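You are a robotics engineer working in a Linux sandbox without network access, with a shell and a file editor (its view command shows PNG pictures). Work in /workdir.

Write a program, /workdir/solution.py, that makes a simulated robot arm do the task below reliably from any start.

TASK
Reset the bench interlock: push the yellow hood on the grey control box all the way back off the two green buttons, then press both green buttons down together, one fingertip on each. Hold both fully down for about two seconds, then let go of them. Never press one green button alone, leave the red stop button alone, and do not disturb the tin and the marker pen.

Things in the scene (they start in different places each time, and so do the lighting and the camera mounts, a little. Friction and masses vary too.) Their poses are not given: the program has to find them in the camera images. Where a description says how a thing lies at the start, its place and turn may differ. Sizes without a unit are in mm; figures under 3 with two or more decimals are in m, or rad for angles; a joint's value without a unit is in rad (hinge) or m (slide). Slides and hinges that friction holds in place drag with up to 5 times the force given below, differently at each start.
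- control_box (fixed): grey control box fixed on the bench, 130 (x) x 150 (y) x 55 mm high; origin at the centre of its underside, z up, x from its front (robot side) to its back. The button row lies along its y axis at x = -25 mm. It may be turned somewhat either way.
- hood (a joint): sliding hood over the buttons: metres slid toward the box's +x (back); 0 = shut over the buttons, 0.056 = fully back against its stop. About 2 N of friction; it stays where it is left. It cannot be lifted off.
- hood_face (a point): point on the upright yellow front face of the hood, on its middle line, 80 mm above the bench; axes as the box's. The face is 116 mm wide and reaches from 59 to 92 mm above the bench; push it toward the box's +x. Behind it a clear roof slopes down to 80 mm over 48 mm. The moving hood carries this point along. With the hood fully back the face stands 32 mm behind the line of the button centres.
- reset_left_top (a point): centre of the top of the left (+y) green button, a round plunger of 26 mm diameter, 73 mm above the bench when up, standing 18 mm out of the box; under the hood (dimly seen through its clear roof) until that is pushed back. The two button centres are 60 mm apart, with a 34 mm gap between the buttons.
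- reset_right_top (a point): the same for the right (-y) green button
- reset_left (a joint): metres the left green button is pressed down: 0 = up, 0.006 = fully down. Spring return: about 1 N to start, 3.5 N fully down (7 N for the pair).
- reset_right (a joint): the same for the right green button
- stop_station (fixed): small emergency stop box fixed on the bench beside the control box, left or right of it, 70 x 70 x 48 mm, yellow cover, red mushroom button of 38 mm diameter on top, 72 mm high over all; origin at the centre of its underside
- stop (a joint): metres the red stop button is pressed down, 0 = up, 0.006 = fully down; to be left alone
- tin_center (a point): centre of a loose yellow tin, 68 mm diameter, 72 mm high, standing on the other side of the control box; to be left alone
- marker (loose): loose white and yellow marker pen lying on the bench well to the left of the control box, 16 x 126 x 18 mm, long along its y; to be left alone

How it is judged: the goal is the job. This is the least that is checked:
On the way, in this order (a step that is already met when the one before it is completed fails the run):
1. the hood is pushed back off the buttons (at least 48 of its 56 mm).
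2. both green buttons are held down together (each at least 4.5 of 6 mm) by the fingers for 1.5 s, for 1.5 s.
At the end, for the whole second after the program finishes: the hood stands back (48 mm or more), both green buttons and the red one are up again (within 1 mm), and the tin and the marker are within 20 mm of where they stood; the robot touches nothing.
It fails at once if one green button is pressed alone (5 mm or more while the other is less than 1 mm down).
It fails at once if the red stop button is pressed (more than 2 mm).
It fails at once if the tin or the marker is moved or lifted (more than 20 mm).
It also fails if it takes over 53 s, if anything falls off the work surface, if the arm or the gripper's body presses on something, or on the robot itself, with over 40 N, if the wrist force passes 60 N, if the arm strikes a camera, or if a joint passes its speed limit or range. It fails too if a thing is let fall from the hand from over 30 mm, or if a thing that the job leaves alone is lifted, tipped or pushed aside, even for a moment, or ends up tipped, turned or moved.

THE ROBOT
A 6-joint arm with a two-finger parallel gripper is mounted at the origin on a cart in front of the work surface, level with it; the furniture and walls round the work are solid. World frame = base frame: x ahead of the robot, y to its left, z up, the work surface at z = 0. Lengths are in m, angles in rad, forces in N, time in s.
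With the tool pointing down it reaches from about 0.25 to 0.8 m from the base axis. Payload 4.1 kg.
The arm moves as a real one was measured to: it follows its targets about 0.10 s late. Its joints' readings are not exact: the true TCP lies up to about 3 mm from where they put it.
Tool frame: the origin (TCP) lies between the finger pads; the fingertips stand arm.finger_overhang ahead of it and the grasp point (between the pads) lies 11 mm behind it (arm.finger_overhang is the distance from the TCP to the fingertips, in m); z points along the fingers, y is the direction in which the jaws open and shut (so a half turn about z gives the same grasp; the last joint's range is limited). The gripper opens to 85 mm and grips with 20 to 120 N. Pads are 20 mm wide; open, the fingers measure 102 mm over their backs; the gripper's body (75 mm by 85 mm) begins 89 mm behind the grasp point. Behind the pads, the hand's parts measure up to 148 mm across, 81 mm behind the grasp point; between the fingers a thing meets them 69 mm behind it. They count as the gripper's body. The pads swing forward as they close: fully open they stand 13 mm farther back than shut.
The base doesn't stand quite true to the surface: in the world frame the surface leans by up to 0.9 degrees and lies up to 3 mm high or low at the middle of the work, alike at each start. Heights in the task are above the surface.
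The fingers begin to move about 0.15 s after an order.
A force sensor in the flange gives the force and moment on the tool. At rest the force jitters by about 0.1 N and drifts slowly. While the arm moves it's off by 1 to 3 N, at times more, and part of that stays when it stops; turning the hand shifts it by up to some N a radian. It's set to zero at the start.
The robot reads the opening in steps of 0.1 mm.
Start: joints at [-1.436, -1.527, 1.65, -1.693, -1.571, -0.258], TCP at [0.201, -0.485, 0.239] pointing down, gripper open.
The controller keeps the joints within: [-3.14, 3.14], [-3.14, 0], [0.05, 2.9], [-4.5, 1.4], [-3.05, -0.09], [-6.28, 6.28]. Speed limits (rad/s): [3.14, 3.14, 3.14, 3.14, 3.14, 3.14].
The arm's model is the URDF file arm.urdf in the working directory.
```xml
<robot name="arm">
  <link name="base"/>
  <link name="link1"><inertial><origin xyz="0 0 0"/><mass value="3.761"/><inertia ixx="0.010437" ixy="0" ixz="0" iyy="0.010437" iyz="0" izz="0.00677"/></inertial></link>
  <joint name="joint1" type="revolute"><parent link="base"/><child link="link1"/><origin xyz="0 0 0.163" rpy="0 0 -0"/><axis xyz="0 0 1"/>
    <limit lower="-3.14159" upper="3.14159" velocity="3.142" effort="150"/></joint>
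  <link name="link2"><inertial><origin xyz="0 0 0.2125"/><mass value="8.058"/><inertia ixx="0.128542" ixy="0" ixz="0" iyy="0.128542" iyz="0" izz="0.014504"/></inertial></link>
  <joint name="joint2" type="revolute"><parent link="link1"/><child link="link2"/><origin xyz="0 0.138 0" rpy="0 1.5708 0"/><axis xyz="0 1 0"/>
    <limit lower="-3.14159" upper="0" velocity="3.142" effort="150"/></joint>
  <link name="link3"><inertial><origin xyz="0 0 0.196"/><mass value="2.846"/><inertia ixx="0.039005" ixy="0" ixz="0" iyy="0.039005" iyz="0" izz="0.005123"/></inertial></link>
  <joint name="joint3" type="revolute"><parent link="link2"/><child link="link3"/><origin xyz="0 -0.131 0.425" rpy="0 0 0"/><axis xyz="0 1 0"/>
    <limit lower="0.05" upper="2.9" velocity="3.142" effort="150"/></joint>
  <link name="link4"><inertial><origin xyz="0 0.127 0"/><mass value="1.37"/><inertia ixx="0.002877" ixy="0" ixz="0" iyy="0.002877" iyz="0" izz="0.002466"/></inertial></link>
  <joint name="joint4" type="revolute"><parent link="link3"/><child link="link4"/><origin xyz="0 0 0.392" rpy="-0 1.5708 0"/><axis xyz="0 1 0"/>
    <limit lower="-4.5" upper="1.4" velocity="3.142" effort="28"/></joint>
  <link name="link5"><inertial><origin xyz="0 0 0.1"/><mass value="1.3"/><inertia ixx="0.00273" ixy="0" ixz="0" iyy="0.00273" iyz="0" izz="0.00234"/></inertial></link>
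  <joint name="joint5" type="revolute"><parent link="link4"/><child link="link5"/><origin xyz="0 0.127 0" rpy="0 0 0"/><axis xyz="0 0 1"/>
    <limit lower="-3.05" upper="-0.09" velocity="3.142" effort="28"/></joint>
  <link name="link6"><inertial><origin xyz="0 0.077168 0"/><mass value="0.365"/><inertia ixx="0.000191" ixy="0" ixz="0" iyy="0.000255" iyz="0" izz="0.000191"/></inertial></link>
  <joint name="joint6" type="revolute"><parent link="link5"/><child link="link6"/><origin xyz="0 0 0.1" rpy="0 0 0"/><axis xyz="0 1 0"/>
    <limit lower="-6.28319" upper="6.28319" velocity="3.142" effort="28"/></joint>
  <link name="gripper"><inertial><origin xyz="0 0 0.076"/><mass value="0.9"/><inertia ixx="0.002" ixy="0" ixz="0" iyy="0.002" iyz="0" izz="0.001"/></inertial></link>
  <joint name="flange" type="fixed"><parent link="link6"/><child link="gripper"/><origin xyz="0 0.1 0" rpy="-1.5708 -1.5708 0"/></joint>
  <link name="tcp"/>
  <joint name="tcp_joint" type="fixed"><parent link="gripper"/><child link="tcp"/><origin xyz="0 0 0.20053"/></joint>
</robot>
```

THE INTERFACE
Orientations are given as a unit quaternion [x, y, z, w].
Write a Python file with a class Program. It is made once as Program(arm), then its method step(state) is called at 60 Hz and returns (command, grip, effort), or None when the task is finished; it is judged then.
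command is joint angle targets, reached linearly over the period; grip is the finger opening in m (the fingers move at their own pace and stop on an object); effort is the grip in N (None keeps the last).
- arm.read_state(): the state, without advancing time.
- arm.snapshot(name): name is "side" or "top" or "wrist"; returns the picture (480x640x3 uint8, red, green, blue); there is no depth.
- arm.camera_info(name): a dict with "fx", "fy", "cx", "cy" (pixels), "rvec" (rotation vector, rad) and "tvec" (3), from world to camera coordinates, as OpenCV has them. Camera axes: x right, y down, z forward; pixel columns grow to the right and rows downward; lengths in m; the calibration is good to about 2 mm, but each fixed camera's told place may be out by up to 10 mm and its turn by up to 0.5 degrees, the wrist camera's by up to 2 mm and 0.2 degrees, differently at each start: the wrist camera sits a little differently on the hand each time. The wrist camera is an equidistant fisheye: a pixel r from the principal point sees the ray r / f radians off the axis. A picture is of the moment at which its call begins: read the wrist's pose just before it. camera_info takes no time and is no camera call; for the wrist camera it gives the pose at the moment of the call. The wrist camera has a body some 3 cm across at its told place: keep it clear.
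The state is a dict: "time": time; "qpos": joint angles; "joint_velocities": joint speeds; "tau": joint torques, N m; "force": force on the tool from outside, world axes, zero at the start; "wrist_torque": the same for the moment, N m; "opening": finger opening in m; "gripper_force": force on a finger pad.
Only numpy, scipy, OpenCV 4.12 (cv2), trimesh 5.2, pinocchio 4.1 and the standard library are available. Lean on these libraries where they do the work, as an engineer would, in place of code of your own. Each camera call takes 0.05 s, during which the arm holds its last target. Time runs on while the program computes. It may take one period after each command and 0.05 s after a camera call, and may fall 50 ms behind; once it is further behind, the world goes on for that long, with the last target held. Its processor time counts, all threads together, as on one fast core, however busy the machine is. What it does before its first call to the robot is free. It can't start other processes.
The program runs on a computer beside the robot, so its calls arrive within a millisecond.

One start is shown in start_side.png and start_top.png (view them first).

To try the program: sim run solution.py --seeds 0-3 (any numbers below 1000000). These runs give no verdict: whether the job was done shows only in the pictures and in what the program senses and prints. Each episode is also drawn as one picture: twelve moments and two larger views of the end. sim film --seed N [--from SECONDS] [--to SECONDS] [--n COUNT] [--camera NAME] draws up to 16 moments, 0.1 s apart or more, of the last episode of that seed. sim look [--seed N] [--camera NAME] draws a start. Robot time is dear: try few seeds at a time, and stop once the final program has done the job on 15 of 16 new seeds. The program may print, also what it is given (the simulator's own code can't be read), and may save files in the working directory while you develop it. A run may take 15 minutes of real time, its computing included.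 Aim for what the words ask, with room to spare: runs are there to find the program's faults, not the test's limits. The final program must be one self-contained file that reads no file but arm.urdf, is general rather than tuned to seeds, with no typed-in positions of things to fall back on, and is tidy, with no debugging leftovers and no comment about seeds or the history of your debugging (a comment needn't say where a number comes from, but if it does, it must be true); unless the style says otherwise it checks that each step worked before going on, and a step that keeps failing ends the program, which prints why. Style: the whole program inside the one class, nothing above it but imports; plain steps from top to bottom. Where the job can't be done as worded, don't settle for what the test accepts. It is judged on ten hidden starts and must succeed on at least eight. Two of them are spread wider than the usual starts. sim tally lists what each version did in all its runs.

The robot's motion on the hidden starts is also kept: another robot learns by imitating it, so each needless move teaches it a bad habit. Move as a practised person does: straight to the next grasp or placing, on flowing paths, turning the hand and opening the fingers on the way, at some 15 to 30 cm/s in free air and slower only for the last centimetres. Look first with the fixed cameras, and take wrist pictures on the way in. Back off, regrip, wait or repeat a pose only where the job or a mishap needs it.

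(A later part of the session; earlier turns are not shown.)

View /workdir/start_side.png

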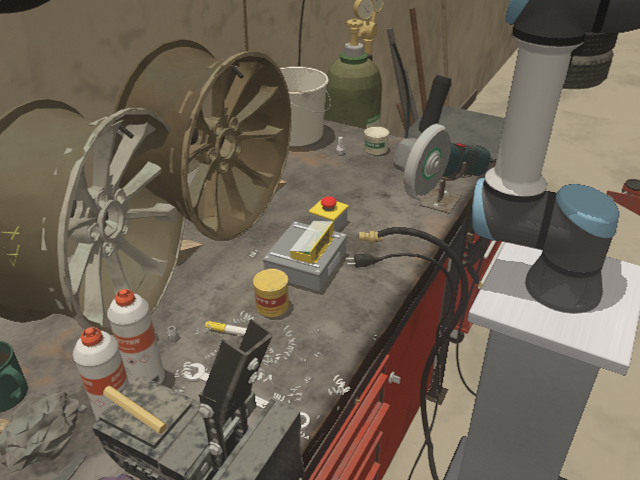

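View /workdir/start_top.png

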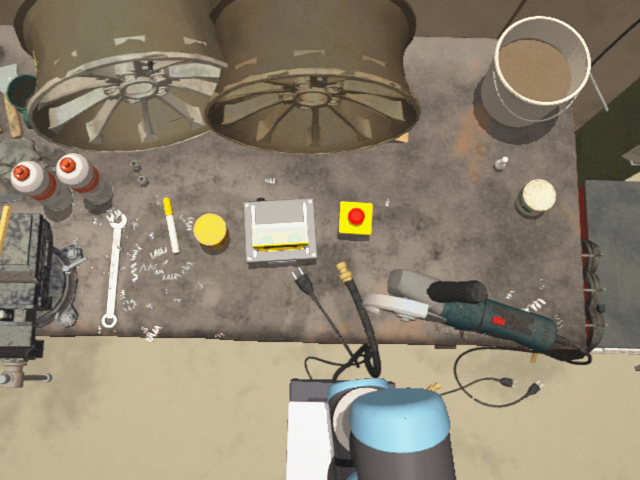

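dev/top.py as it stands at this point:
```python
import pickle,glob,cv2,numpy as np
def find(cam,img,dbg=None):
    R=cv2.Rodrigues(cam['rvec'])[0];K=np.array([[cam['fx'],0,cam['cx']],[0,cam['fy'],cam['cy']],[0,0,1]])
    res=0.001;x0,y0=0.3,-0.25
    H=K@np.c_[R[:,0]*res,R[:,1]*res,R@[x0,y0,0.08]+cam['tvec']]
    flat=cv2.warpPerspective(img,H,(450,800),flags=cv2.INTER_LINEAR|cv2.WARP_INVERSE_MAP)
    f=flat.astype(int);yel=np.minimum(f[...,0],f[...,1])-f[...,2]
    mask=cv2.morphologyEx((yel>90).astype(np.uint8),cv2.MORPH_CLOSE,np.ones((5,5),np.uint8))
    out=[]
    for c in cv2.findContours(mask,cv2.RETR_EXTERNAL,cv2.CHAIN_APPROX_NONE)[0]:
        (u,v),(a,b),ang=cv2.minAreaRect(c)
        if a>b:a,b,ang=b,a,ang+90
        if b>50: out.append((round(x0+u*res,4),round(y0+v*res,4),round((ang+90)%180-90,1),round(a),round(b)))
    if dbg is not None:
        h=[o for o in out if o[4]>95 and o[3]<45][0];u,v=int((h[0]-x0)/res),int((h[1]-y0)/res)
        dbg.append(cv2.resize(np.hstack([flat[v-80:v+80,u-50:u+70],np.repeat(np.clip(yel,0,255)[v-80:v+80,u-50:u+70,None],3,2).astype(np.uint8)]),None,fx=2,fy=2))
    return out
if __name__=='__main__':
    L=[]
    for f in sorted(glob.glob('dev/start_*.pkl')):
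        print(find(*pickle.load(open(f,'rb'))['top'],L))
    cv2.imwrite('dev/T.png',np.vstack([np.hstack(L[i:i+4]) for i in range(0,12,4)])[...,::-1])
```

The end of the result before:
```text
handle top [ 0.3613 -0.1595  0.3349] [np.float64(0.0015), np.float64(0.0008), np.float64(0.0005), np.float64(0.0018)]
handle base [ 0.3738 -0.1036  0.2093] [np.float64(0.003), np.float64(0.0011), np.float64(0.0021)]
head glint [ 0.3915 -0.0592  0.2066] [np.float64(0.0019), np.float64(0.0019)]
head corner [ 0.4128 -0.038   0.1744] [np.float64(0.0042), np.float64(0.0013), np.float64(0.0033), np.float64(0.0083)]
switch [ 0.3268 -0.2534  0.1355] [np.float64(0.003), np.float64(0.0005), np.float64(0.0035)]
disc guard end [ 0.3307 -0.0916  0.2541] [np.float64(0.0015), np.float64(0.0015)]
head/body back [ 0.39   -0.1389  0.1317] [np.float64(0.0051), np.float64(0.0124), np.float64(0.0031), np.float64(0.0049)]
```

```bash
cd /workdir; cat > dev/clear.py <<'E'
import numpy as np,pinocchio as pin,pickle
from top import find
m=pin.buildModelFromUrdf('arm.urdf');d=m.createData();F=m.getFrameId('tcp')
def seg(a,b,r,n=12): return np.c_[np.linspace(a,b,n),np.full(n,r)]
t=np.linspace(0,6.28,30)[:,None]
G=np.r_[seg((.362,-.155,.325),(.373,-.107,.22),.02),seg((.387,-.058,.182),(.372,-.125,.165),.034),seg((.372,-.125,.165),(.32,-.32,.085),.036),
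  np.c_[np.array([.337,-.055,.18])+.068*(np.cos(t)*[.2,.98,0]+np.sin(t)*[0,0,1]),np.full(30,.012)]]
BOX=[((0,0,-.011),(.011,.035,.019)),((0,0,-.045),(.014,.052,.016)),((0,0,-.08),(.02,.068,.025)),((0,0,-.15),(.0375,.0425,.05)),((.0714,.0246,-.179),(.016,.016,.016))]
def clear(q):
    pin.framesForwardKinematics(m,d,q);T=d.oMf[F];L=(G[:,:3]-T.translation)@T.rotation
    hand=min((np.linalg.norm(np.maximum(abs(L-c)-h,0),axis=1)-G[:,3]).min() for c,h in BOX)
    j=[d.oMi[i].translation.copy() for i in range(7)]
    A=np.r_[seg(j[2],d.oMi[2].act(np.array([0,0,.425])),.055),seg(j[3],j[4],.04,30),seg(d.oMi[4].act(np.array([0,-.04,0])),d.oMi[4].act(np.array([0,.127,0])),.042),seg(d.oMi[5].act(np.array([0,0,-.03])),j[6],.042),seg(d.oMi[6].act(np.array([0,-.03,0])),d.oMi[6].act(np.array([0,.1,0])),.042)]
    arm=(np.linalg.norm(A[:,None,:3]-G[None,:,:3],axis=2)-A[:,None,3]-G[None,:,3]).min()
    cam=T.act(np.array([.0714,.0246,-.179]))
    wheel=.69-max(cam[0]+.016,(A[:,0]+A[:,3])[A[:,2]<.5].max())
    return hand,arm,wheel
def ik(p,yaw,lean):
    T=pin.SE3(pin.rpy.rpyToMatrix(np.pi,lean,yaw),np.array(p));q=np.array([0,-1.5,1.9,-2,-1.57,0.])
    for _ in range(12):
        J=pin.computeFrameJacobian(m,d,q,F);pin.framesForwardKinematics(m,d,q);e=np.linalg.solve(J,pin.log6(d.oMf[F].actInv(T)).vector);q=q+e/max(1,2*abs(e).max())
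    return q
def poses():
    P=[[o for o in find(*l) if o[4]>80][0][:3] for l in pickle.load(open('dev/looks.pkl','rb'))];P[6]=(.437,-.03,18);return P
if __name__=='__main__':
  for k,(x,y,w) in sorted(enumerate(poses()),key=lambda a:a[1][1]):
    w=np.radians(w);u=np.array([np.cos(w),np.sin(w),0]);s=f'{k+100} {x:.3f} {y:+.3f} {np.degrees(w):+3.0f} '
    for dx,z in((-.02,.082),(.046,.082),(.024,.067)):
        s+=' |'
        for lean in (0,10,20,30):
            l=np.radians(lean);p=np.array([x,y,z])+u*dx+.008*(u*np.sin(l)+[0,0,np.cos(l)])
            c=clear(ik(p,w,l));s+=' %4d%s'%(1000*min(c),'haw'[np.argmin(c)])
    print(s)
E
python3 dev/clear.py
```

```text
130 0.464 -0.081 +10  |  -17h    1h   21h   37w |    3a   33a   24w  -27w |   -8a    8a   44a   -6w
120 0.430 -0.077  -4  |  -29h  -19h   -4h   13h |   10a   19a   48a    3w |   -3h    0a   26a   25w
123 0.448 -0.069 -20  |  -25h   -7h    4h   15h |    4a   27a   47w   -2w |    0a    4a   34a   17w
152 0.466 -0.058  -5  |  -11h    8h   27h   33w |    3a   36a   21w  -31w |   -7a   11a   43w  -10w
149 0.434 -0.049 +22  |  -27h  -18h   -2h   15h |   12a   16a   51a   14w |    0h   -2a   23a   35w
103 0.464 -0.033  +5  |  -11h    8h   28h   35w |    3a   35a   23w  -30w |   -6a    9a   44w   -8w
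106 0.437 -0.030 +18  |  -25h  -11h    6h   25h |   10a   22a   57w    6w |    8h    0a   32a   27w
137 0.543 -0.025 +14  |    5a   44a   12w  -39w |   11w  -19w  -51w -103w |   18a    2w  -30w  -82w
153 0.478 -0.009 +23  |   12h   16a   45a   32w |   11a   49w   20w  -28w |   -7a   27a   40w   -8w
148 0.475 +0.004 +19  |   12h   20a   49a   32w |   14a   50w   20w  -30w |   -3a   30a   40w   -9w
134 0.466 +0.008  +3  |   -1h   15h   34h   33w |   10a   46a   20w  -32w |   -2a   20a   42w  -10w
135 0.504 +0.009  +3  |   11a   29a   48w   -4w |   25a   20w  -17w  -70w |    1a   42w    4w  -48w
151 0.466 +0.019 -19  |   -1h    6h   17h   29h |    8a   36a   29w  -21w |   -1a   13a   50w    0w
129 0.484 +0.027 +40  |   18a   31a   68a   49w |   33a   60w   38w    0w |   10a   53a   55w   16w
144 0.452 +0.032  -2  |   -1h   11h   24h   36h |   16a   44a   34w  -19w |    8a   21a   56w    2w
131 0.454 +0.032 -16  |    2h    6h   14h   25h |   12a   34a   38w  -12w |    6a   13a   46a    8w
136 0.499 +0.033  +3  |   19a   37a   53w    0w |   34a   24w  -12w  -66w |   12a   46w    9w  -44w
113 0.488 +0.046 +11  |   25a   40a   66w   13w |   38a   35w    1w  -51w |   17a   56w   22w  -29w
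121 0.526 +0.046 +13  |   22a   60a   28w  -23w |   27w   -2w  -35w  -88w |   36a   18w  -14w  -66w
128 0.529 +0.046 -13  |   27a   55a   25w  -26w |   36w    5w  -38w  -90w |   32a   27w  -17w  -69w
146 0.432 +0.054 +19  |   11h   26h   39h   50h |   35a   62a   63w   12w |   28a   41a   78a   33w
101 0.522 +0.054 -17  |   31a   53a   34w  -16w |   46w   16w  -28w  -79w |   31a   37w   -7w  -58w
156 0.532 +0.061 +12  |   31a   55w   22w  -30w |   21w   -8w  -42w  -94w |   43w   12w  -20w  -73w
142 0.490 +0.062  +9  |   32a   50a   63w   10w |   48a   33w   -1w  -54w |   28a   54w   19w  -33w
114 0.513 +0.086 +16  |   42a   74w   42w   -8w |   41w   11w  -20w  -71w |   57a   32w    0w  -50w
115 0.456 +0.088 +33  |   50a   64a   92h   66w |   64a   79w   55w   11w |   47a   84a   74w   29w
117 0.471 +0.095 -16  |   56a   55a   71a   33w |   48a   66w   21w  -29w |   39a   55a   42w   -8w
111 0.488 +0.096 +38  |   44a   77a   83w   42w |   78w   53w   31w   -9w |   59a   70w   48w    7w
109 0.518 +0.102  -6  |   59a   76w   34w  -18w |   41w   10w  -30w  -83w |   63w   32w   -8w  -62w
145 0.510 +0.110 +14  |   58a   77w   45w   -6w |   44w   13w  -18w  -70w |   65w   35w    2w  -49w
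127 0.418 +0.113 +43  |   49h   69h   89h  100h |   83a  119a  109w   72w |   69a   95a  125w   88w
133 0.489 +0.116 +20  |   59a   88a   68w   18w |   66w   36w    6w  -43w |   70a   57w   27w  -22w
102 0.488 +0.120 +18  |   63a   91a   68w   17w |   66w   36w    5w  -45w |   73a   57w   26w  -24w
122 0.470 +0.122 -21  |   71h   70a   80a   39w |   63a   74w   27w  -22w |   57a   66a   48w   -1w
124 0.464 +0.130  +3  |   74a   86a   88w   35w |   83a   60w   22w  -30w |   70a   82w   44w   -8w
132 0.489 +0.135  +0  |   77a   96a   63w    9w |   67w   36w   -2w  -56w |   79a   58w   19w  -34w
150 0.507 +0.155  +6  |   93a   82w   45w   -7w |   47w   16w  -19w  -73w |   69w   38w    2w  -51w
125 0.516 +0.172 -16  |  112a   85w   39w  -11w |   51w   21w  -23w  -75w |   72w   42w   -2w  -53w
158 0.503 +0.182  -7  |  109a   91w   49w   -3w |   57w   25w  -15w  -68w |   79w   47w    6w  -47w
107 0.466 +0.185 +24  |   97a  122w   95w   46w |   91w   62w   35w  -13w |  101a   82w   55w    6w
110 0.418 +0.185  +6  |   95h  103h  109h   81w |  105a  105w   69w   16w |   86a  116a   91w   38w
157 0.400 +0.201  -5  |  105a  113h  115h   99w |  103a  127w   86w   33w |   87a  109a  108w   55w
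139 0.393 +0.202 -13  |  107a  111a  115h  109w |  100a  120a   97w   45w |   86a  102a  119w   67w
105 0.483 +0.203 -12  |  111a  115w   71w   18w |   81w   50w    6w  -45w |  102w   72w   28w  -24w
112 0.491 +0.204 -18  |  115a  112w   66w   15w |   79w   49w    3w  -47w |   99w   70w   24w  -26w
143 0.521 +0.204 +19  |   96w   66w   36w  -14w |   33w    4w  -26w  -77w |   54w   24w   -5w  -56w
159 0.456 +0.205  +2  |  105a  131a   96w   42w |   99w   68w   30w  -23w |  103a   90w   52w   -1w
140 0.426 +0.206  -6  |  104a  120a  126w   73w |  111a  102w   60w    7w |   93a  120a   82w   29w
100 0.473 +0.207  +7  |  108a  115w   79w   26w |   81w   50w   14w  -38w |  103w   71w   36w  -16w
116 0.397 +0.209  +7  |  106a  119h  124h  103w |  109a  126w   90w   37w |   92a  117a  112w   59w
108 0.471 +0.217  -2  |  112a  121w   81w   28w |   86w   55w   15w  -37w |  108w   77w   37w  -15w
147 0.509 +0.223 +24  |  107w   79w   51w    2w |   47w   18w   -8w  -57w |   67w   38w   11w  -37w
118 0.436 +0.254 -14  |  125a  140a  118w   66w |  129w   99w   54w    2w |  116a  120w   76w   24w
154 0.426 +0.257  +4  |  122a  145a  125w   72w |  128w   97w   60w    6w |  119a  119w   82w   28w
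104 0.414 +0.266  +2  |  126a  146a  138w   84w |  140a  109w   72w   18w |  121a  131w   94w   40w
119 0.413 +0.270 +15  |  126a  152a  142w   90w |  141w  110w   78w   26w |  126a  131w   99w   47w
155 0.423 +0.275 +31  |  126a  161a  142w   97w |  137w  110w   86w   40w |  134a  129w  105w   59w
138 0.486 +0.282 +10  |  132w  102w   67w   15w |   67w   37w    2w  -49w |   89w   58w   24w  -28w
126 0.462 +0.289 +52  |  140a  141w  124w   94w |  120w  100w   83w   53w |  133w  114w   97w   67w
141 0.423 +0.311 -18  |  157a  165a  134w   83w |  147w  117w   71w   20w |  146a  138w   92w   41w
```

```bash
cd /workdir; cat > solution.py <<'E'
import cv2
import numpy as np
import pinocchio as pin
from scipy.interpolate import BSpline
from scipy.ndimage import map_coordinates
from scipy.spatial.distance import cdist


class Program:
    """Pushes the hood back with both fingers, then holds both green buttons down.

    Poses are [x, y, z, roll, lean, turn] of the "nose" (the middle of the fingertips' front
    edges) in the box frame. That frame has the box's axes and stands on the bench under the
    middle of the shut hood's face. A positive lean tips the hand toward the back of the box.
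    """

    DT = 1 / 60

    # The control box.
    FACE_WIDTH = 0.116
    FACE_TOP = 0.092
    FACE_THICKNESS = 0.0025
    HOOD_TRAVEL = 0.056
    BUTTON_X = 0.024
    BUTTON_Y = 0.030
    BUTTON_TOP = 0.073
    BUTTON_RADIUS = 0.013
    BUTTON_TRAVEL = 0.006

    # The hand.
    OPENING = 0.052          # puts the fingertips as far apart as the buttons
    EFFORT = 60
    PAD_HALF_WIDTH = 0.010
    PAD_SETBACK = 0.0035     # how much farther back the tips stand at this opening than shut

    # The motion.
    PUSH_HEIGHT = 0.082      # fingertips pass above the buttons and below the top of the face
    GAP = 0.012              # between fingers and face on the way down
    ACCELERATION = 0.6
    PRESS_FORCE = 16

    # Space to keep out of: the grinder at the bench's front edge (rods: end, end, radius)
    # and the wheels along its back.
    KEEP_OUT = [((0.362, -0.155, 0.325), (0.373, -0.107, 0.220), 0.020),
                ((0.387, -0.058, 0.182), (0.372, -0.125, 0.165), 0.034),
                ((0.372, -0.125, 0.165), (0.320, -0.320, 0.085), 0.036),
                ((0.345, -0.020, 0.170), (0.337, -0.055, 0.220), 0.040)]
    KEEP_OUT_X = 0.69
    MARGIN = 0.025
    # Fingertips, fingers, knuckles, body and camera in the tool frame (centre, half size).
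    HAND_BLOCKS = np.array([((0, 0, -0.011), (0.011, 0.035, 0.019)),
                            ((0, 0, -0.045), (0.014, 0.052, 0.016)),
                            ((0, 0, -0.080), (0.020, 0.068, 0.025)),
                            ((0, 0, -0.150), (0.038, 0.043, 0.050)),
                            ((0.071, 0.025, -0.179), (0.016, 0.016, 0.016))])
    ARM_RADIUS = 0.042

    def __init__(self, arm):
        self.arm = arm
        self.model = pin.buildModelFromUrdf("arm.urdf")
        self.data = self.model.createData()
        self.tcp = self.model.getFrameId("tcp")
        self.nose = np.array([self.PAD_HALF_WIDTH, 0, arm.finger_overhang - self.PAD_SETBACK])
        self.keep_out = np.vstack([np.linspace((*a, r), (*b, r), 12) for a, b, r in self.KEEP_OUT])
        self.state = arm.read_state()
        self.q = np.array(self.state["qpos"])
        self.speed = 0.0
        self.commands = self.run()

    def step(self, state):
        self.state = state
        return next(self.commands, None)

    # ------------------------------------------------------------------ the job

    def run(self):
        try:
            self.find_box()
            self.choose_leans()
            yield from self.reach_hood()
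            yield from self.push_hood()
            yield from self.press_buttons()
            print("Done: the hood is back and both buttons were held down.")
        except RuntimeError as why:
            print("Stopped:", why)
        yield from self.withdraw()

    def find_box(self):
        """Gets a first box frame from the top camera and puts the hand's pose in it."""
        self.box = None
        for _ in range(3):
            self.box = self.box_from_top()
            if self.box is not None:
                break
        else:
            raise RuntimeError("the top camera does not show the hood.")
        self.box_eased = np.array([self.box, self.box])
        pin.framesForwardKinematics(self.model, self.data, self.q)
        hand = self.frame(self.box).actInv(self.data.oMf[self.tcp])
        upright = hand.rotation @ np.diag([1, -1, -1])
        self.pose = np.r_[hand.act(self.nose), pin.rpy.matrixToRpy(upright)]

    def choose_leans(self):
        """Keeps the hand upright unless it has to lean to stay clear of the grinder."""
        self.start_lean = self.least_lean(lambda lean: [self.push_pose(-self.GAP, lean)])
        self.press_lean = self.least_lean(lambda lean: [self.push_pose(self.HOOD_TRAVEL, lean),
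                                                        self.press_pose(0.067, lean)])

    def reach_hood(self):
        """Swings round the base and comes down before the hood, looking at it on the way."""
        lean = self.start_lean
        low = self.push_pose(-self.GAP, lean)
        up = np.array([np.sin(lean), 0, np.cos(lean), 0, 0, 0])
        path = [(pose, 0.28) for pose in self.swing_to(low + 0.16 * up)]
        path += [(low + 0.16 * up, 0.22), (low + 0.08 * up, 0.13), (low + 0.02 * up, 0.08),
                 (low, 0.05), (self.push_pose(-0.004, lean), 0.04)]
        looks, seen = [0.19, 0.14], False
        for command in self.follow(path, end_speed=0.04):
            yield command
            if looks and self.pose[2] < looks[0]:
                looks.pop(0)
                seen = self.refine_box() or seen
                if not looks and not seen and not self.refine_box():
                    raise RuntimeError("the wrist camera does not show the hood.")

    def push_hood(self):
        """Slides the hood back until its stop is felt."""
        free = self.wrench()
        near_stop = self.push_pose(self.HOOD_TRAVEL - 0.005, self.press_lean)
        drag = []
        path = [((self.pose + near_stop) / 2, 0.09), (near_stop, 0.05)]
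        for command in self.follow(path, end_speed=0.012):
            yield command
            drag.append(free[0] - self.wrench()[0])
            if drag[-1] > 30:
                raise RuntimeError("the hood is jammed.")
        at_stop = np.median(drag[-15:]) + 6
        while free[0] - self.wrench()[0] < at_stop:
            if self.pose[0] > near_stop[0] + 0.014:
                raise RuntimeError("the hood's stop was not felt.")
            self.pose[0] += 0.012 * self.DT
            yield self.command()
        self.speed = 0.0
        self.check_buttons()

    def check_buttons(self):
        self.look("wrist")

    def press_buttons(self):
        above = self.press_pose(self.BUTTON_TOP + 0.004, self.press_lean)
        corner = self.press_pose(self.PUSH_HEIGHT, self.press_lean)
        yield from self.follow([(corner, 0.07), (above, 0.02)], end_speed=0.015)
        free = self.wrench()
        for i in range(200):
            force = self.wrench()[2] - free[2]
            self.pose[2] -= np.clip(0.0012 * (self.PRESS_FORCE - force), -0.005, 0.015) * self.DT
            yield self.command()
        self.speed = 0.0

    def withdraw(self):
        """Lifts the hand clear along its own axis."""
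        if self.box is None:
            return
        lean = self.pose[4]
        clear = self.pose + [0, 0, 0.03, 0, 0, 0]
        away = clear + [0.03 * np.tan(lean), 0, 0.03, 0, 0, 0]
        self.speed = 0.0
        yield from self.follow([(clear, 0.15), (away, 0.15)])
        for _ in range(10):
            yield self.command()

    # ------------------------------------------------------------------ seeing

    def look(self, name):
        camera = self.arm.camera_info(name)
        return camera, self.arm.snapshot(name)

    def plan_view(self, name, view, box, xs, ys, z):
        """Resamples a picture on a level grid in a box frame: rows along x, columns along y."""
        camera, picture = view
        to_camera = pin.SE3(cv2.Rodrigues(camera["rvec"])[0], camera["tvec"]) * self.frame(box)
        grid = np.stack(np.broadcast_arrays(xs[:, None], ys[None, :], z), axis=-1)
        x, y, depth = np.moveaxis(grid @ to_camera.rotation.T + to_camera.translation, -1, 0)
        off_axis = np.hypot(x, y) + 1e-9
        scale = np.arctan2(off_axis, depth) / off_axis if name == "wrist" else 1 / depth
        u = np.float32(camera["cx"] + camera["fx"] * scale * x)
        v = np.float32(camera["cy"] + camera["fy"] * scale * y)
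        return np.float32(cv2.remap(picture, u, v, cv2.INTER_LINEAR))

    @staticmethod
    def yellowness(picture):
        """0 for grey, near 1 for pure yellow, in light or shade."""
        warm = np.minimum(picture[..., 0], picture[..., 1])
        return np.clip((warm - picture[..., 2]) / (warm + 15), 0, 1)

    def box_from_top(self):
        """Finds the hood's face as the best thin yellow bar; returns [x, y, z, yaw] or None."""
        cell = 0.002
        xs, ys = np.arange(0.28, 0.72, cell), np.arange(-0.32, 0.52, cell)
        plan = self.plan_view("top", self.look("top"), np.zeros(4), xs, ys, self.FACE_TOP)
        yellow = np.clip((self.yellowness(plan) - 0.3) / 0.3, 0, 1)
        disc = cv2.getStructuringElement(cv2.MORPH_ELLIPSE, (13, 13))
        thin = cv2.morphologyEx(yellow, cv2.MORPH_TOPHAT, disc)
        dx, dy = np.mgrid[-32:33, -32:33] * cell
        best, box = 0.3, None
        for yaw in np.radians(np.arange(-70, 71, 2.5)):
            across = dx * np.cos(yaw) + dy * np.sin(yaw)
            along = dy * np.cos(yaw) - dx * np.sin(yaw)
            bar = np.exp(-0.5 * (across / 0.002) ** 2) * (abs(along) < self.FACE_WIDTH / 2)
            _, score, _, (column, row) = cv2.minMaxLoc(cv2.filter2D(thin, -1, bar / bar.sum()))
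            if score > best:
                best, box = score, np.array([xs[row], ys[column], 0, yaw])
        return box

    def face_from_wrist(self, view, travel):
        """Finds the face's top edge near where a hood slid by `travel` would have it.

        Its known length gives its distance. Returns the frame [x, y, z, yaw] under the face,
        or None.
        """
        cell = 0.0005
        xs, ys = travel + np.arange(-0.04, 0.04, cell), np.arange(-0.1, 0.1, cell)
        yellow = self.yellowness(self.plan_view("wrist", view, self.box, xs, ys, self.FACE_TOP))

        # The line of the edge.
        thin = cv2.morphologyEx(yellow, cv2.MORPH_TOPHAT, np.ones((15, 1), np.uint8))
        mask = np.uint8((thin > 0.25) & (yellow > 0.55))
        lines = cv2.HoughLines(mask, 2, np.radians(0.5), 200, min_theta=1.3, max_theta=1.85)
        if lines is None:
            return None
        rho, theta = lines[0, 0]
        points = cv2.findNonZero(mask)[:, 0]
        points = points[abs(points @ [np.cos(theta), np.sin(theta)] - rho) < 6]
        du, dv, u0, v0 = cv2.fitLine(points, cv2.DIST_HUBER, 0, 0.01, 0.01).ravel()

        # Its ends: where the longest yellow run along that line falls to half.
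        columns = np.arange(0, len(ys), 0.25)
        rows = v0 + (columns - u0) * dv / du
        profile = np.mean([map_coordinates(yellow, [rows + d, columns], order=1)
                           for d in (-1, 0, 1)], axis=0)
        level = np.median(profile[profile > 0.5]) / 2
        runs = np.flatnonzero(np.diff(np.r_[0, profile > level, 0])).reshape(-1, 2) - [0, 1]
        ends = runs[np.argmax(np.diff(runs))]
        ends = np.c_[xs[0] + rows[ends] * cell, ys[0] + columns[ends] * cell, [self.FACE_TOP] * 2]

        # Slide both ends along their rays until they are the face's width apart.
        camera = view[0]
        eye = self.frame(self.box).actInv(-cv2.Rodrigues(camera["rvec"])[0].T @ camera["tvec"])
        dx, dy, _ = ends[1] - ends[0]
        middle = eye + (ends.mean(axis=0) - eye) * self.FACE_WIDTH / np.hypot(dx, dy)
        foot = self.frame(self.box).act(middle - [self.FACE_THICKNESS / 2, 0, self.FACE_TOP])
        if abs(foot[2]) > 0.012:
            return None
        return np.r_[foot, self.box[3] - np.arctan2(dx, dy)]

    def refine_box(self):
        face = self.face_from_wrist(self.look("wrist"), 0)
        if face is not None:
            self.box = face
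        return face is not None

    # ------------------------------------------------------------------ poses and clearance

    @staticmethod
    def frame(box):
        return pin.SE3(pin.rpy.rpyToMatrix(0, 0, box[3]), np.array(box[:3]))

    def push_pose(self, travel, lean):
        """The pose in which the fingers touch the face of a hood slid by `travel`."""
        x = travel - (self.FACE_TOP - self.PUSH_HEIGHT) * np.tan(lean)
        return np.array([x, 0, self.PUSH_HEIGHT, 0, lean, 0])

    def press_pose(self, height, lean):
        """Over the buttons: an upright hand presses with the whole tips, a leaning one with
        their front edges."""
        ahead = self.PAD_HALF_WIDTH if lean == 0 else 0.003
        return np.array([self.BUTTON_X + ahead, 0, height, 0, lean, 0])

    def swing_to(self, goal):
        """Poses on an arc round the base from here to `goal`, passing behind the grinder."""
        frame = self.frame(self.box)
        ends = np.array([frame.act(self.pose[:3]), frame.act(goal[:3])])
        bearings = np.arctan2(ends[:, 1], ends[:, 0])
        radius = np.hypot(*ends[0, :2]) + 0.025
        poses = []
        for share in (0.25, 0.5, 0.75):
            bearing = bearings[0] + share * (bearings[1] - bearings[0])
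            pose = self.pose + share * (goal - self.pose)
            pose[:2] = frame.actInv(radius * np.array([np.cos(bearing), np.sin(bearing), 0]))[:2]
            poses.append(pose)
        return poses

    def joints_for(self, pose, box, q):
        rotation = pin.rpy.rpyToMatrix(np.pi + pose[3], pose[4], pose[5])
        goal = self.frame(box) * pin.SE3(rotation, pose[:3] - rotation @ self.nose)
        for _ in range(30):
            jacobian = pin.computeFrameJacobian(self.model, self.data, q, self.tcp)
            pin.framesForwardKinematics(self.model, self.data, q)
            change = np.linalg.solve(jacobian, pin.log6(self.data.oMf[self.tcp].actInv(goal)).vector)
            q = q + change / max(1, abs(change).max() / 0.3)
            if abs(change).max() < 1e-5:
                break
        return q

    def clearance(self, q):
        """The least distance from the forearm, wrist and hand to the keep-out space."""
        pin.framesForwardKinematics(self.model, self.data, q)
        tool, joints = self.data.oMf[self.tcp], self.data.oMi
        centres, radii = self.keep_out[:, :3], self.keep_out[:, 3]
        spine = [joints[3].translation, joints[4].act(np.array([0, -0.04, 0])),
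                 joints[5].translation, joints[6].translation, tool.act(self.HAND_BLOCKS[3, 0])]
        spine = np.linspace(spine[:-1], spine[1:], 20).reshape(-1, 3)
        arm = (cdist(spine, centres) - radii).min() - self.ARM_RADIUS
        in_tool = (centres - tool.translation) @ tool.rotation
        outside = abs(in_tool[:, None] - self.HAND_BLOCKS[:, 0]) - self.HAND_BLOCKS[:, 1]
        hand = (np.linalg.norm(np.maximum(outside, 0), axis=2).min(axis=1) - radii).min()
        camera, camera_size = self.HAND_BLOCKS[-1]
        farthest = max(tool.act(camera)[0] + camera_size[0], spine[:, 0].max() + self.ARM_RADIUS)
        return min(arm, hand, self.KEEP_OUT_X - farthest)

    def least_lean(self, poses_for):
        """The least lean that gives the poses MARGIN of clearance, else the clearest."""
        leans, room, q = np.radians(np.arange(0, 37, 3)), [], self.q
        for lean in leans:
            room.append(self.MARGIN)
            for pose in poses_for(lean):
                q = self.joints_for(pose, self.box, q)
                room[-1] = min(room[-1], self.clearance(q))
            if room[-1] == self.MARGIN:
                break
        return leans[np.argmax(room)]

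    # ------------------------------------------------------------------ moving and feeling

    def command(self):
        """The command for self.pose; a new estimate of the box frame is eased in."""
        self.box_eased[0] += 0.15 * (self.box - self.box_eased[0])
        self.box_eased[1] += 0.15 * (self.box_eased[0] - self.box_eased[1])
        self.q = self.joints_for(self.pose, self.box_eased[1], self.q)
        return self.q, self.OPENING, self.EFFORT

    def follow(self, path, end_speed=0.0):
        """Runs along a smooth curve whose control points are (pose, speed) pairs."""
        control = np.array([np.r_[pose, speed] for pose, speed in [(self.pose, path[0][1])] + path])
        degree = min(3, len(path))
        knots = np.r_[[0] * degree, np.linspace(0, 1, len(control) - degree + 1), [1] * degree]
        curve = BSpline(knots, control, degree)(np.linspace(0, 1, 600))
        lengths = np.r_[0, np.cumsum(np.linalg.norm(np.diff(curve[:, :3], axis=0), axis=1))]
        done = 0.0
        while done < lengths[-1]:
            braking = np.sqrt(end_speed ** 2 + self.ACCELERATION * (lengths[-1] - done))
            self.speed = min(self.speed + self.ACCELERATION * self.DT, braking,
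                             np.interp(done, lengths, curve[:, 6]))
            done += self.speed * self.DT
            self.pose = np.array([np.interp(done, lengths, column) for column in curve.T[:6]])
            yield self.command()

    def wrench(self):
        """The force and moment on the tool, in the box's axes."""
        rotation = self.frame(self.box).rotation
        return np.r_[self.state["force"] @ rotation, self.state["wrist_torque"] @ rotation]
E
cat > dev/off.py <<'E'
import sys,pickle,glob,time,numpy as np
sys.path.insert(0,'.')
from solution import Program
import clear
np.set_printoptions(precision=4,suppress=True,linewidth=200)
class Arm:
    finger_overhang=.008
    def read_state(s): return dict(qpos=np.array([-1.436,-1.527,1.65,-1.693,-1.571,-.258]),force=np.zeros(3),wrist_torque=np.zeros(3))
    def camera_info(s,n): return s.v[0]
    def snapshot(s,n): return s.v[1]
a=Arm()
for f in sorted(glob.glob('dev/sv_*.pkl')):
    p=Program(a)
    for pp,c,im in pickle.load(open(f,'rb'))[3:]:
        p.box=np.array([pp[0]+.035*np.cos(pp[3]),pp[1]+.035*np.sin(pp[3]),0,pp[3]]);t=time.time();print(pp[2],p.face_from_wrist((c,im),0),time.time()-t)
P=clear.poses()
for k,v in enumerate(pickle.load(open('dev/looks.pkl','rb'))):
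    a.v=v;p=Program(a);t=time.process_time();p.find_box();t1=time.process_time();p.choose_leans();t2=time.process_time()
    p.refine_box=lambda:True
    Q=[c[0] for c in p.reach_hood()];n=len(Q)
    Q+=[c[0] for c in p.follow([(p.push_pose(.056,p.press_lean),.08)])]+[c[0] for c in p.follow([(p.press_pose(.067,p.press_lean),.08)])]+[c[0] for c in p.withdraw()]
    C=np.array([clear.clear(q) for q in Q[::3]])
    print(k+100,p.box,'err',np.round([1000*(p.box[0]-P[k][0]),1000*(p.box[1]-P[k][1]),np.degrees(p.box[3])-P[k][2]]),'lean',np.degrees([p.start_lean,p.press_lean]),'clear',(1000*C.min(0)).round(),C.argmin(0)*3-n,'T %.1f'%(n/60),'qd %.2f'%(abs(np.diff(Q,axis=0)).max()*60),'cpu %.2f %.2f'%(t1-t,t2-t1))
E
python3 dev/off.py
```

```text
0.36 None 0.026062488555908203
0.28 [ 0.4578  0.1072 -0.0036  0.3714] 0.013793468475341797
0.22 [ 0.4579  0.1073 -0.0027  0.3741] 0.016909360885620117
0.17 [ 0.4579  0.1074 -0.0022  0.3749] 0.015845298767089844
0.13 [ 0.4577  0.1075 -0.0021  0.3754] 0.015187501907348633
0.36 [ 0.4699  0.0392 -0.0048  0.0986] 0.016476869583129883
0.28 [ 0.4698  0.0398 -0.0044  0.0972] 0.016315937042236328
0.22 [ 0.4697  0.0401 -0.0037  0.0992] 0.015615463256835938
0.17 [ 0.4695  0.0403 -0.0036  0.0991] 0.015501260757446289
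0.13 [ 0.4692  0.0405 -0.0038  0.0989] 0.015502214431762695
100 [0.474  0.206  0.     0.1309] err [ 1. -1.  0.] lean [0. 0.] clear [ 78. 106.  80.] [-175   -4   50] T 4.7 qd 0.53 cpu 0.54 0.00
101 [ 0.52    0.054   0.     -0.3054] err [-2. -0. -1.] lean [0. 0.] clear [60. 28. 49.] [-39  81  51] T 4.2 qd 0.53 cpu 0.53 0.00
102 [0.486  0.12   0.     0.3054] err [-2. -0.  0.] lean [0. 0.] clear [86. 62. 69.] [-167   -5   52] T 4.4 qd 0.53 cpu 0.54 0.00
103 [ 0.462  -0.032   0.      0.0873] err [-2.  1. -0.] lean [24. 18.] clear [32. 36. 30.] [ -9  84 -72] T 3.8 qd 0.56 cpu 0.52 0.02
104 [0.412  0.264  0.     0.0436] err [-2. -2.  0.] lean [0. 0.] clear [ 70. 117.  87.] [-192 -201 -153] T 5.0 qd 0.54 cpu 0.54 0.00
105 [ 0.482   0.2     0.     -0.2182] err [-1. -3. -0.] lean [0. 0.] clear [ 73. 107.  83.] [-174   81   51] T 4.7 qd 0.54 cpu 0.51 0.00
106 [ 0.44   -0.048   0.      0.3491] err [  3. -18.   2.] lean [36. 24.] clear [ 23.  40. -36.] [-14  85 -92] T 3.8 qd 0.64 cpu 0.52 0.02
107 [0.464  0.184  0.     0.4363] err [-1. -1.  1.] lean [0. 0.] clear [83. 95. 76.] [-182   -5 -137] T 4.6 qd 0.53 cpu 0.50 0.00
108 [ 0.468   0.216   0.     -0.0436] err [-3. -1. -1.] lean [0. 0.] clear [ 74. 109.  86.] [-178   80 -139] T 4.8 qd 0.53 cpu 0.52 0.00
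109 [ 0.516   0.104   0.     -0.0873] err [-2.  2.  1.] lean [0. 0.] clear [82. 59. 43.] [-149   -5   52] T 4.3 qd 0.53 cpu 0.50 0.00
110 [0.418  0.184  0.     0.0873] err [ 0. -1. -1.] lean [0. 0.] clear [77. 82. 87.] [-176   79 -146] T 4.7 qd 0.53 cpu 0.53 0.00
111 [0.486  0.098  0.     0.6981] err [-2.  2.  2.] lean [0. 0.] clear [79. 44. 78.] [-161   -5 -128] T 4.3 qd 0.53 cpu 0.50 0.00
112 [ 0.492   0.202   0.     -0.3054] err [ 1. -2.  0.] lean [0. 0.] clear [ 72. 112.  77.] [-174   81   51] T 4.7 qd 0.54 cpu 0.52 0.00
113 [0.482  0.054  0.     0.1745] err [-6.  8. -1.] lean [0. 3.] clear [42. 26. 63.] [-39  84  51] T 4.2 qd 0.53 cpu 0.50 0.00
114 [0.51   0.088  0.     0.2618] err [-3.  2. -1.] lean [0. 0.] clear [85. 43. 44.] [-18  -6  51] T 4.2 qd 0.53 cpu 0.51 0.00
115 [0.458  0.084  0.     0.6545] err [ 2. -4.  5.] lean [0. 0.] clear [55. 44. 84.] [ -16   80 -130] T 4.3 qd 0.53 cpu 0.50 0.00
116 [0.396  0.21   0.     0.1309] err [-1.  1.  0.] lean [0. 0.] clear [75. 89. 86.] [-184   80 -151] T 4.9 qd 0.53 cpu 0.52 0.00
117 [ 0.47    0.096   0.     -0.2618] err [-1.  1.  1.] lean [0. 0.] clear [56. 39. 97.] [-39  81  51] T 4.3 qd 0.53 cpu 0.50 0.00
118 [ 0.436   0.256   0.     -0.2618] err [ 0.  2. -1.] lean [0. 0.] clear [ 67. 115.  96.] [-192   81 -150] T 5.0 qd 0.54 cpu 0.52 0.00
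119 [0.412  0.268  0.     0.2618] err [-1. -2.  0.] lean [0. 0.] clear [ 74. 117.  81.] [-193 -202 -154] T 5.0 qd 0.54 cpu 0.51 0.00
120 [ 0.428  -0.074   0.     -0.0873] err [-2.  3. -1.] lean [36. 24.] clear [ 13.  32. -28.] [ -9  84 -87] T 3.6 qd 0.62 cpu 0.38 0.01
121 [0.524  0.048  0.     0.2182] err [-2.  2. -0.] lean [3. 0.] clear [75. 31. 30.] [-15  -6  51] T 4.1 qd 0.53 cpu 0.39 0.00
122 [ 0.47    0.12    0.     -0.3927] err [ 0. -2. -1.] lean [0. 0.] clear [ 70.  54. 104.] [ -38   79 -131] T 4.4 qd 0.53 cpu 0.39 0.00
123 [ 0.446  -0.068   0.     -0.3491] err [-2.  1. -0.] lean [36. 21.] clear [ 13.  33. -28.] [-10  86 -82] T 3.6 qd 0.60 cpu 0.36 0.01
124 [0.464  0.13   0.     0.0436] err [ 0. -0. -1.] lean [0. 0.] clear [77. 69. 89.] [ -37   80 -133] T 4.5 qd 0.53 cpu 0.50 0.00
125 [ 0.512   0.17    0.     -0.2618] err [-4. -2.  1.] lean [0. 0.] clear [ 74. 108.  55.] [-166   -4   50] T 4.6 qd 0.53 cpu 0.49 0.00
126 [0.462  0.29   0.     0.9163] err [-0.  1.  0.] lean [0. 0.] clear [ 74. 117.  67.] [-206 -197 -152] T 5.0 qd 0.53 cpu 0.49 0.00
127 [0.416  0.114  0.     0.7418] err [-2.  2. -0.] lean [0. 0.] clear [48. 70. 81.] [ -21   81 -138] T 4.5 qd 0.53 cpu 0.50 0.00
128 [ 0.528   0.05    0.     -0.2182] err [-1.  4.  0.] lean [0. 0.] clear [65. 28. 37.] [-38  -5  52] T 4.1 qd 0.53 cpu 0.50 0.00
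129 [0.478  0.032  0.     0.6981] err [-6.  5.  0.] lean [9. 6.] clear [53. 29. 64.] [ -13   86 -118] T 4.1 qd 0.54 cpu 0.55 0.01
130 [ 0.462  -0.078   0.      0.1745] err [-2.  3. -0.] lean [27. 18.] clear [29. 32.  8.] [-17  85 -80] T 3.6 qd 0.58 cpu 0.55 0.02
131 [ 0.452   0.034   0.     -0.3054] err [-2.  2. -1.] lean [36. 18.] clear [ 23.  32. -41.] [-19  86 -88] T 4.0 qd 0.57 cpu 0.54 0.02
132 [0.488 0.134 0.    0.   ] err [-1. -0.  0.] lean [0. 0.] clear [81. 75. 69.] [-156   -3   51] T 4.5 qd 0.53 cpu 0.50 0.00
133 [0.486  0.118  0.     0.3491] err [-3.  2.  0.] lean [0. 0.] clear [85. 60. 69.] [-170   -5   52] T 4.4 qd 0.53 cpu 0.36 0.00
134 [0.464  0.01   0.     0.0436] err [-2.  2. -0.] lean [21. 15.] clear [32. 35. 42.] [ -19   83 -100] T 4.0 qd 0.55 cpu 0.37 0.01
135 [0.504  0.01   0.     0.0873] err [0. 1. 2.] lean [12.  9.] clear [55. 37. 25.] [-13  -7  50] T 4.0 qd 0.54 cpu 0.37 0.01
136 [0.498  0.034  0.     0.0436] err [-1.  1. -0.] lean [9. 6.] clear [53. 30. 40.] [-12  87  51] T 4.0 qd 0.54 cpu 0.36 0.00
137 [ 0.54   -0.024   0.      0.2618] err [-3.  1.  1.] lean [9. 0.] clear [82. 14. 14.] [-12  81  51] T 3.9 qd 0.54 cpu 0.36 0.01
138 [0.48   0.28   0.     0.1745] err [-6. -2. -0.] lean [0. 0.] clear [ 74. 118.  74.] [-190 -199   50] T 5.0 qd 0.54 cpu 0.37 0.00
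139 [ 0.392   0.202   0.     -0.3054] err [-1. -0. -4.] lean [0. 0.] clear [ 69.  83. 100.] [-187   80 -151] T 4.9 qd 0.54 cpu 0.36 0.00
140 [ 0.424   0.204   0.     -0.0873] err [-2. -2.  1.] lean [0. 0.] clear [72. 89. 91.] [-180   81 -147] T 4.8 qd 0.54 cpu 0.37 0.00
141 [ 0.42    0.306   0.     -0.3054] err [-3. -5.  1.] lean [0. 0.] clear [ 64. 116.  99.] [-204 -210 -159] T 5.2 qd 0.54 cpu 0.37 0.00
142 [0.488  0.062  0.     0.1745] err [-2. -0.  1.] lean [0. 0.] clear [51. 26. 66.] [-38  79  52] T 4.2 qd 0.53 cpu 0.39 0.00
143 [0.522  0.202  0.     0.3491] err [ 1. -2.  1.] lean [0. 0.] clear [ 83. 121.  33.] [-177   -6   51] T 4.7 qd 0.53 cpu 0.38 0.00
144 [ 0.45    0.032   0.     -0.0436] err [-2.  0. -1.] lean [30. 15.] clear [27. 32. -9.] [-16  86 -79] T 4.0 qd 0.56 cpu 0.39 0.01
145 [0.508  0.108  0.     0.2618] err [-2. -1.  1.] lean [0. 0.] clear [87. 56. 46.] [-164   -8   52] T 4.3 qd 0.53 cpu 0.38 0.00
146 [0.43   0.056  0.     0.3491] err [-2.  2.  1.] lean [12.  0.] clear [26. 29. 63.] [ -27   81 -126] T 4.2 qd 0.54 cpu 0.39 0.00
147 [0.512  0.224  0.     0.4363] err [3. 1. 1.] lean [0. 0.] clear [ 82. 120.  45.] [-185 -182   52] T 4.7 qd 0.53 cpu 0.38 0.00
148 [0.472  0.006  0.     0.3491] err [-3.  2.  1.] lean [15. 12.] clear [39. 31. 51.] [-10  -7  50] T 4.0 qd 0.55 cpu 0.37 0.01
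149 [ 0.434  -0.048   0.      0.4363] err [0. 1. 3.] lean [36. 24.] clear [ 18.  34. -28.] [-15  84 -93] T 3.8 qd 0.64 cpu 0.38 0.01
150 [0.506  0.156  0.     0.0873] err [-1.  1. -1.] lean [0. 0.] clear [82. 94. 49.] [-160   -7   50] T 4.5 qd 0.53 cpu 0.37 0.00
151 [ 0.464   0.026   0.     -0.4363] err [-2.  7. -6.] lean [36. 18.] clear [ 24.  31. -39.] [-18  87 -84] T 3.9 qd 0.56 cpu 0.38 0.01
152 [ 0.468  -0.054   0.     -0.0873] err [ 3.  4. -0.] lean [21. 18.] clear [30. 37. 34.] [-9 -6 51] T 3.7 qd 0.55 cpu 0.37 0.01
153 [ 0.476  -0.006   0.      0.3927] err [-2.  3. -0.] lean [18. 12.] clear [45. 29. 42.] [ -11   85 -104] T 3.9 qd 0.55 cpu 0.38 0.01
154 [0.426  0.256  0.     0.0436] err [-0. -1. -1.] lean [0. 0.] clear [ 71. 116.  86.] [-189   81 -150] T 5.0 qd 0.54 cpu 0.40 0.00
155 [0.426  0.274  0.     0.5236] err [ 3. -1. -1.] lean [0. 0.] clear [ 78. 117.  75.] [-198 -201 -153] T 5.0 qd 0.53 cpu 0.43 0.00
156 [0.53   0.064  0.     0.2182] err [-2.  3.  0.] lean [0. 0.] clear [83. 32. 24.] [-19  -7  50] T 4.2 qd 0.53 cpu 0.41 0.01
157 [ 0.4     0.198   0.     -0.0873] err [ 0. -3. -0.] lean [0. 0.] clear [72. 84. 93.] [-181   80 -148] T 4.8 qd 0.54 cpu 0.40 0.00
158 [ 0.498   0.188   0.     -0.1309] err [-5.  6. -1.] lean [0. 0.] clear [ 75. 108.  63.] [-170   -5   52] T 4.6 qd 0.53 cpu 0.42 0.00
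159 [0.458 0.204 0.    0.   ] err [ 2. -1. -2.] lean [0. 0.] clear [ 75. 100.  86.] [-176   79 -140] T 4.7 qd 0.53 cpu 0.44 0.00
```

```bash
cd /workdir; python3 - <<'E'
s=open('solution.py').read()
def rep(a,b):
    global s
    assert a in s,a
    s=s.replace(a,b)
rep('''lambda lean: [self.push_pose(-self.GAP, lean)])''','''lambda lean: [self.approach_pose(0, lean),
                                                        self.approach_pose(0.12, lean)])''')
rep('''        low = self.push_pose(-self.GAP, lean)
        up = np.array([np.sin(lean), 0, np.cos(lean), 0, 0, 0])
        path = [(pose, 0.28) for pose in self.swing_to(low + 0.16 * up)]
        path += [(low + 0.16 * up, 0.22), (low + 0.08 * up, 0.13), (low + 0.02 * up, 0.08),
                 (low, 0.05), (self.push_pose(-0.004, lean), 0.04)]
        looks, seen = [0.19, 0.14], False
''','''        path = [(pose, 0.28) for pose in self.swing_to(self.approach_pose(0.14, lean))]
        for distance, speed in (0.13, 0.22), (0.07, 0.12), (0.02, 0.08), (0, 0.05):
            path.append((self.approach_pose(distance, lean), speed))
        path.append((self.push_pose(-0.004, lean), 0.04))
        looks, seen = [self.approach_pose(distance, lean)[2] for distance in (0.08, 0.045)], False
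''')
rep('''    def press_pose(''','''    def approach_pose(self, distance, lean):
        """Just before the shut hood, drawn back by `distance` along the hand's axis."""
        back = np.array([np.sin(lean), 0, np.cos(lean), 0, 0, 0])
        return self.push_pose(-self.GAP, lean) + distance * back

    def press_pose(''')
rep('''        radius = np.hypot(*ends[0, :2]) + 0.025
''','')
rep('''            pose[:2] = frame''','''            radius = np.hypot(*ends[0, :2]) + 0.02 - 0.15 * np.sin(pose[4])
            pose[:2] = frame''')
rep("np.arange(0, 37, 3)","np.arange(0, 34, 3)")
rep("np.arange(-70, 71, 2.5)","np.arange(-69, 70, 3)")
rep("dx, dy = np.mgrid[-32:33, -32:33] * cell","dx, dy = np.mgrid[-30:31, -30:31] * cell")
rep('''            _, score, _, (column, row) = cv2.minMaxLoc(cv2.filter2D(thin, -1, bar / bar.sum()))
''','''            match = cv2.filter2D(thin, -1, np.float32(bar / bar.sum()))
            _, score, _, (column, row) = cv2.minMaxLoc(match)
''')
rep('''        self.arm = arm
''','''        cv2.setNumThreads(1)
        self.arm = arm
''')
open('solution.py','w').write(s)
E
OMP_NUM_THREADS=1 OPENBLAS_NUM_THREADS=1 python3 dev/off.py | tail -60 | grep -v "lean \[0. 0.\] clear \[ *[4-9]"
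```

```text
103 [ 0.462  -0.032   0.      0.1047] err [-2.  1.  1.] lean [24. 18.] clear [32. 36. 35.] [-10  83 -70] T 3.5 qd 0.58 cpu 0.29 0.01
106 [ 0.44   -0.048   0.      0.3665] err [  3. -18.   3.] lean [33. 24.] clear [20. 40.  8.] [-14  85 -71] T 3.4 qd 0.65 cpu 0.29 0.02
113 [0.482  0.054  0.     0.1571] err [-6.  8. -2.] lean [0. 3.] clear [41. 25. 64.] [-38  85  52] T 4.0 qd 0.53 cpu 0.28 0.00
120 [ 0.428  -0.074   0.     -0.0524] err [-2.  3.  1.] lean [33. 24.] clear [10. 33. 10.] [-17  85 -71] T 3.3 qd 0.59 cpu 0.28 0.02
121 [0.524  0.048  0.     0.2094] err [-2.  2. -1.] lean [3. 0.] clear [75. 31. 30.] [-16  -7  50] T 3.9 qd 0.53 cpu 0.28 0.00
123 [ 0.446  -0.068   0.     -0.3142] err [-2.  1.  2.] lean [33. 21.] clear [12. 33.  3.] [-11  85 -68] T 3.3 qd 0.56 cpu 0.28 0.02
129 [0.478  0.032  0.     0.6807] err [-6.  5. -1.] lean [9. 6.] clear [53. 29. 75.] [-11  85  52] T 3.8 qd 0.55 cpu 0.28 0.01
130 [ 0.462  -0.078   0.      0.1571] err [-2.  3. -2.] lean [24. 18.] clear [26. 33. 36.] [ -9  84 -72] T 3.4 qd 0.60 cpu 0.27 0.02
131 [ 0.452   0.034   0.     -0.2618] err [-2.  2.  1.] lean [27. 18.] clear [17. 34. 29.] [-24  84 -72] T 3.7 qd 0.55 cpu 0.31 0.02
134 [0.464  0.01   0.     0.0524] err [-2.  2.  0.] lean [21. 15.] clear [32. 36. 49.] [-20  85  52] T 3.7 qd 0.56 cpu 0.27 0.01
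135 [0.504  0.01   0.     0.1047] err [0. 1. 3.] lean [12.  9.] clear [56. 37. 24.] [-11  -5  52] T 3.7 qd 0.54 cpu 0.27 0.01
136 [0.498  0.034  0.     0.0524] err [-1.  1.  0.] lean [9. 6.] clear [53. 30. 40.] [-11  85  52] T 3.8 qd 0.54 cpu 0.27 0.01
137 [ 0.54   -0.024   0.      0.2618] err [-3.  1.  1.] lean [9. 0.] clear [76. 14. 14.] [-126   81   51] T 3.6 qd 0.54 cpu 0.28 0.01
144 [ 0.45    0.032   0.     -0.0524] err [-2.  0. -1.] lean [27. 15.] clear [24. 32. 24.] [-19  86 -73] T 3.7 qd 0.55 cpu 0.28 0.01
146 [0.43   0.056  0.     0.3142] err [-2.  2. -1.] lean [15.  0.] clear [28. 28. 83.] [ -26   82 -110] T 3.9 qd 0.55 cpu 0.27 0.01
148 [0.472  0.008  0.     0.3142] err [-3.  4. -1.] lean [15. 12.] clear [39. 32. 50.] [-10  -7  50] T 3.7 qd 0.56 cpu 0.27 0.01
149 [ 0.434  -0.048   0.      0.4189] err [0. 1. 2.] lean [33. 24.] clear [15. 34. 17.] [-17  85 -74] T 3.4 qd 0.65 cpu 0.27 0.02
151 [ 0.462   0.022   0.     -0.4189] err [-4.  3. -5.] lean [30. 18.] clear [16. 30. 12.] [-23  85 -71] T 3.6 qd 0.54 cpu 0.30 0.02
152 [ 0.468  -0.054   0.     -0.0524] err [3. 4. 2.] lean [21. 18.] clear [30. 37. 33.] [-8 -5 52] T 3.4 qd 0.56 cpu 0.27 0.01
153 [ 0.476  -0.006   0.      0.4189] err [-2.  3.  1.] lean [18. 12.] clear [45. 29. 49.] [-9 84 51] T 3.6 qd 0.58 cpu 0.27 0.01
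```

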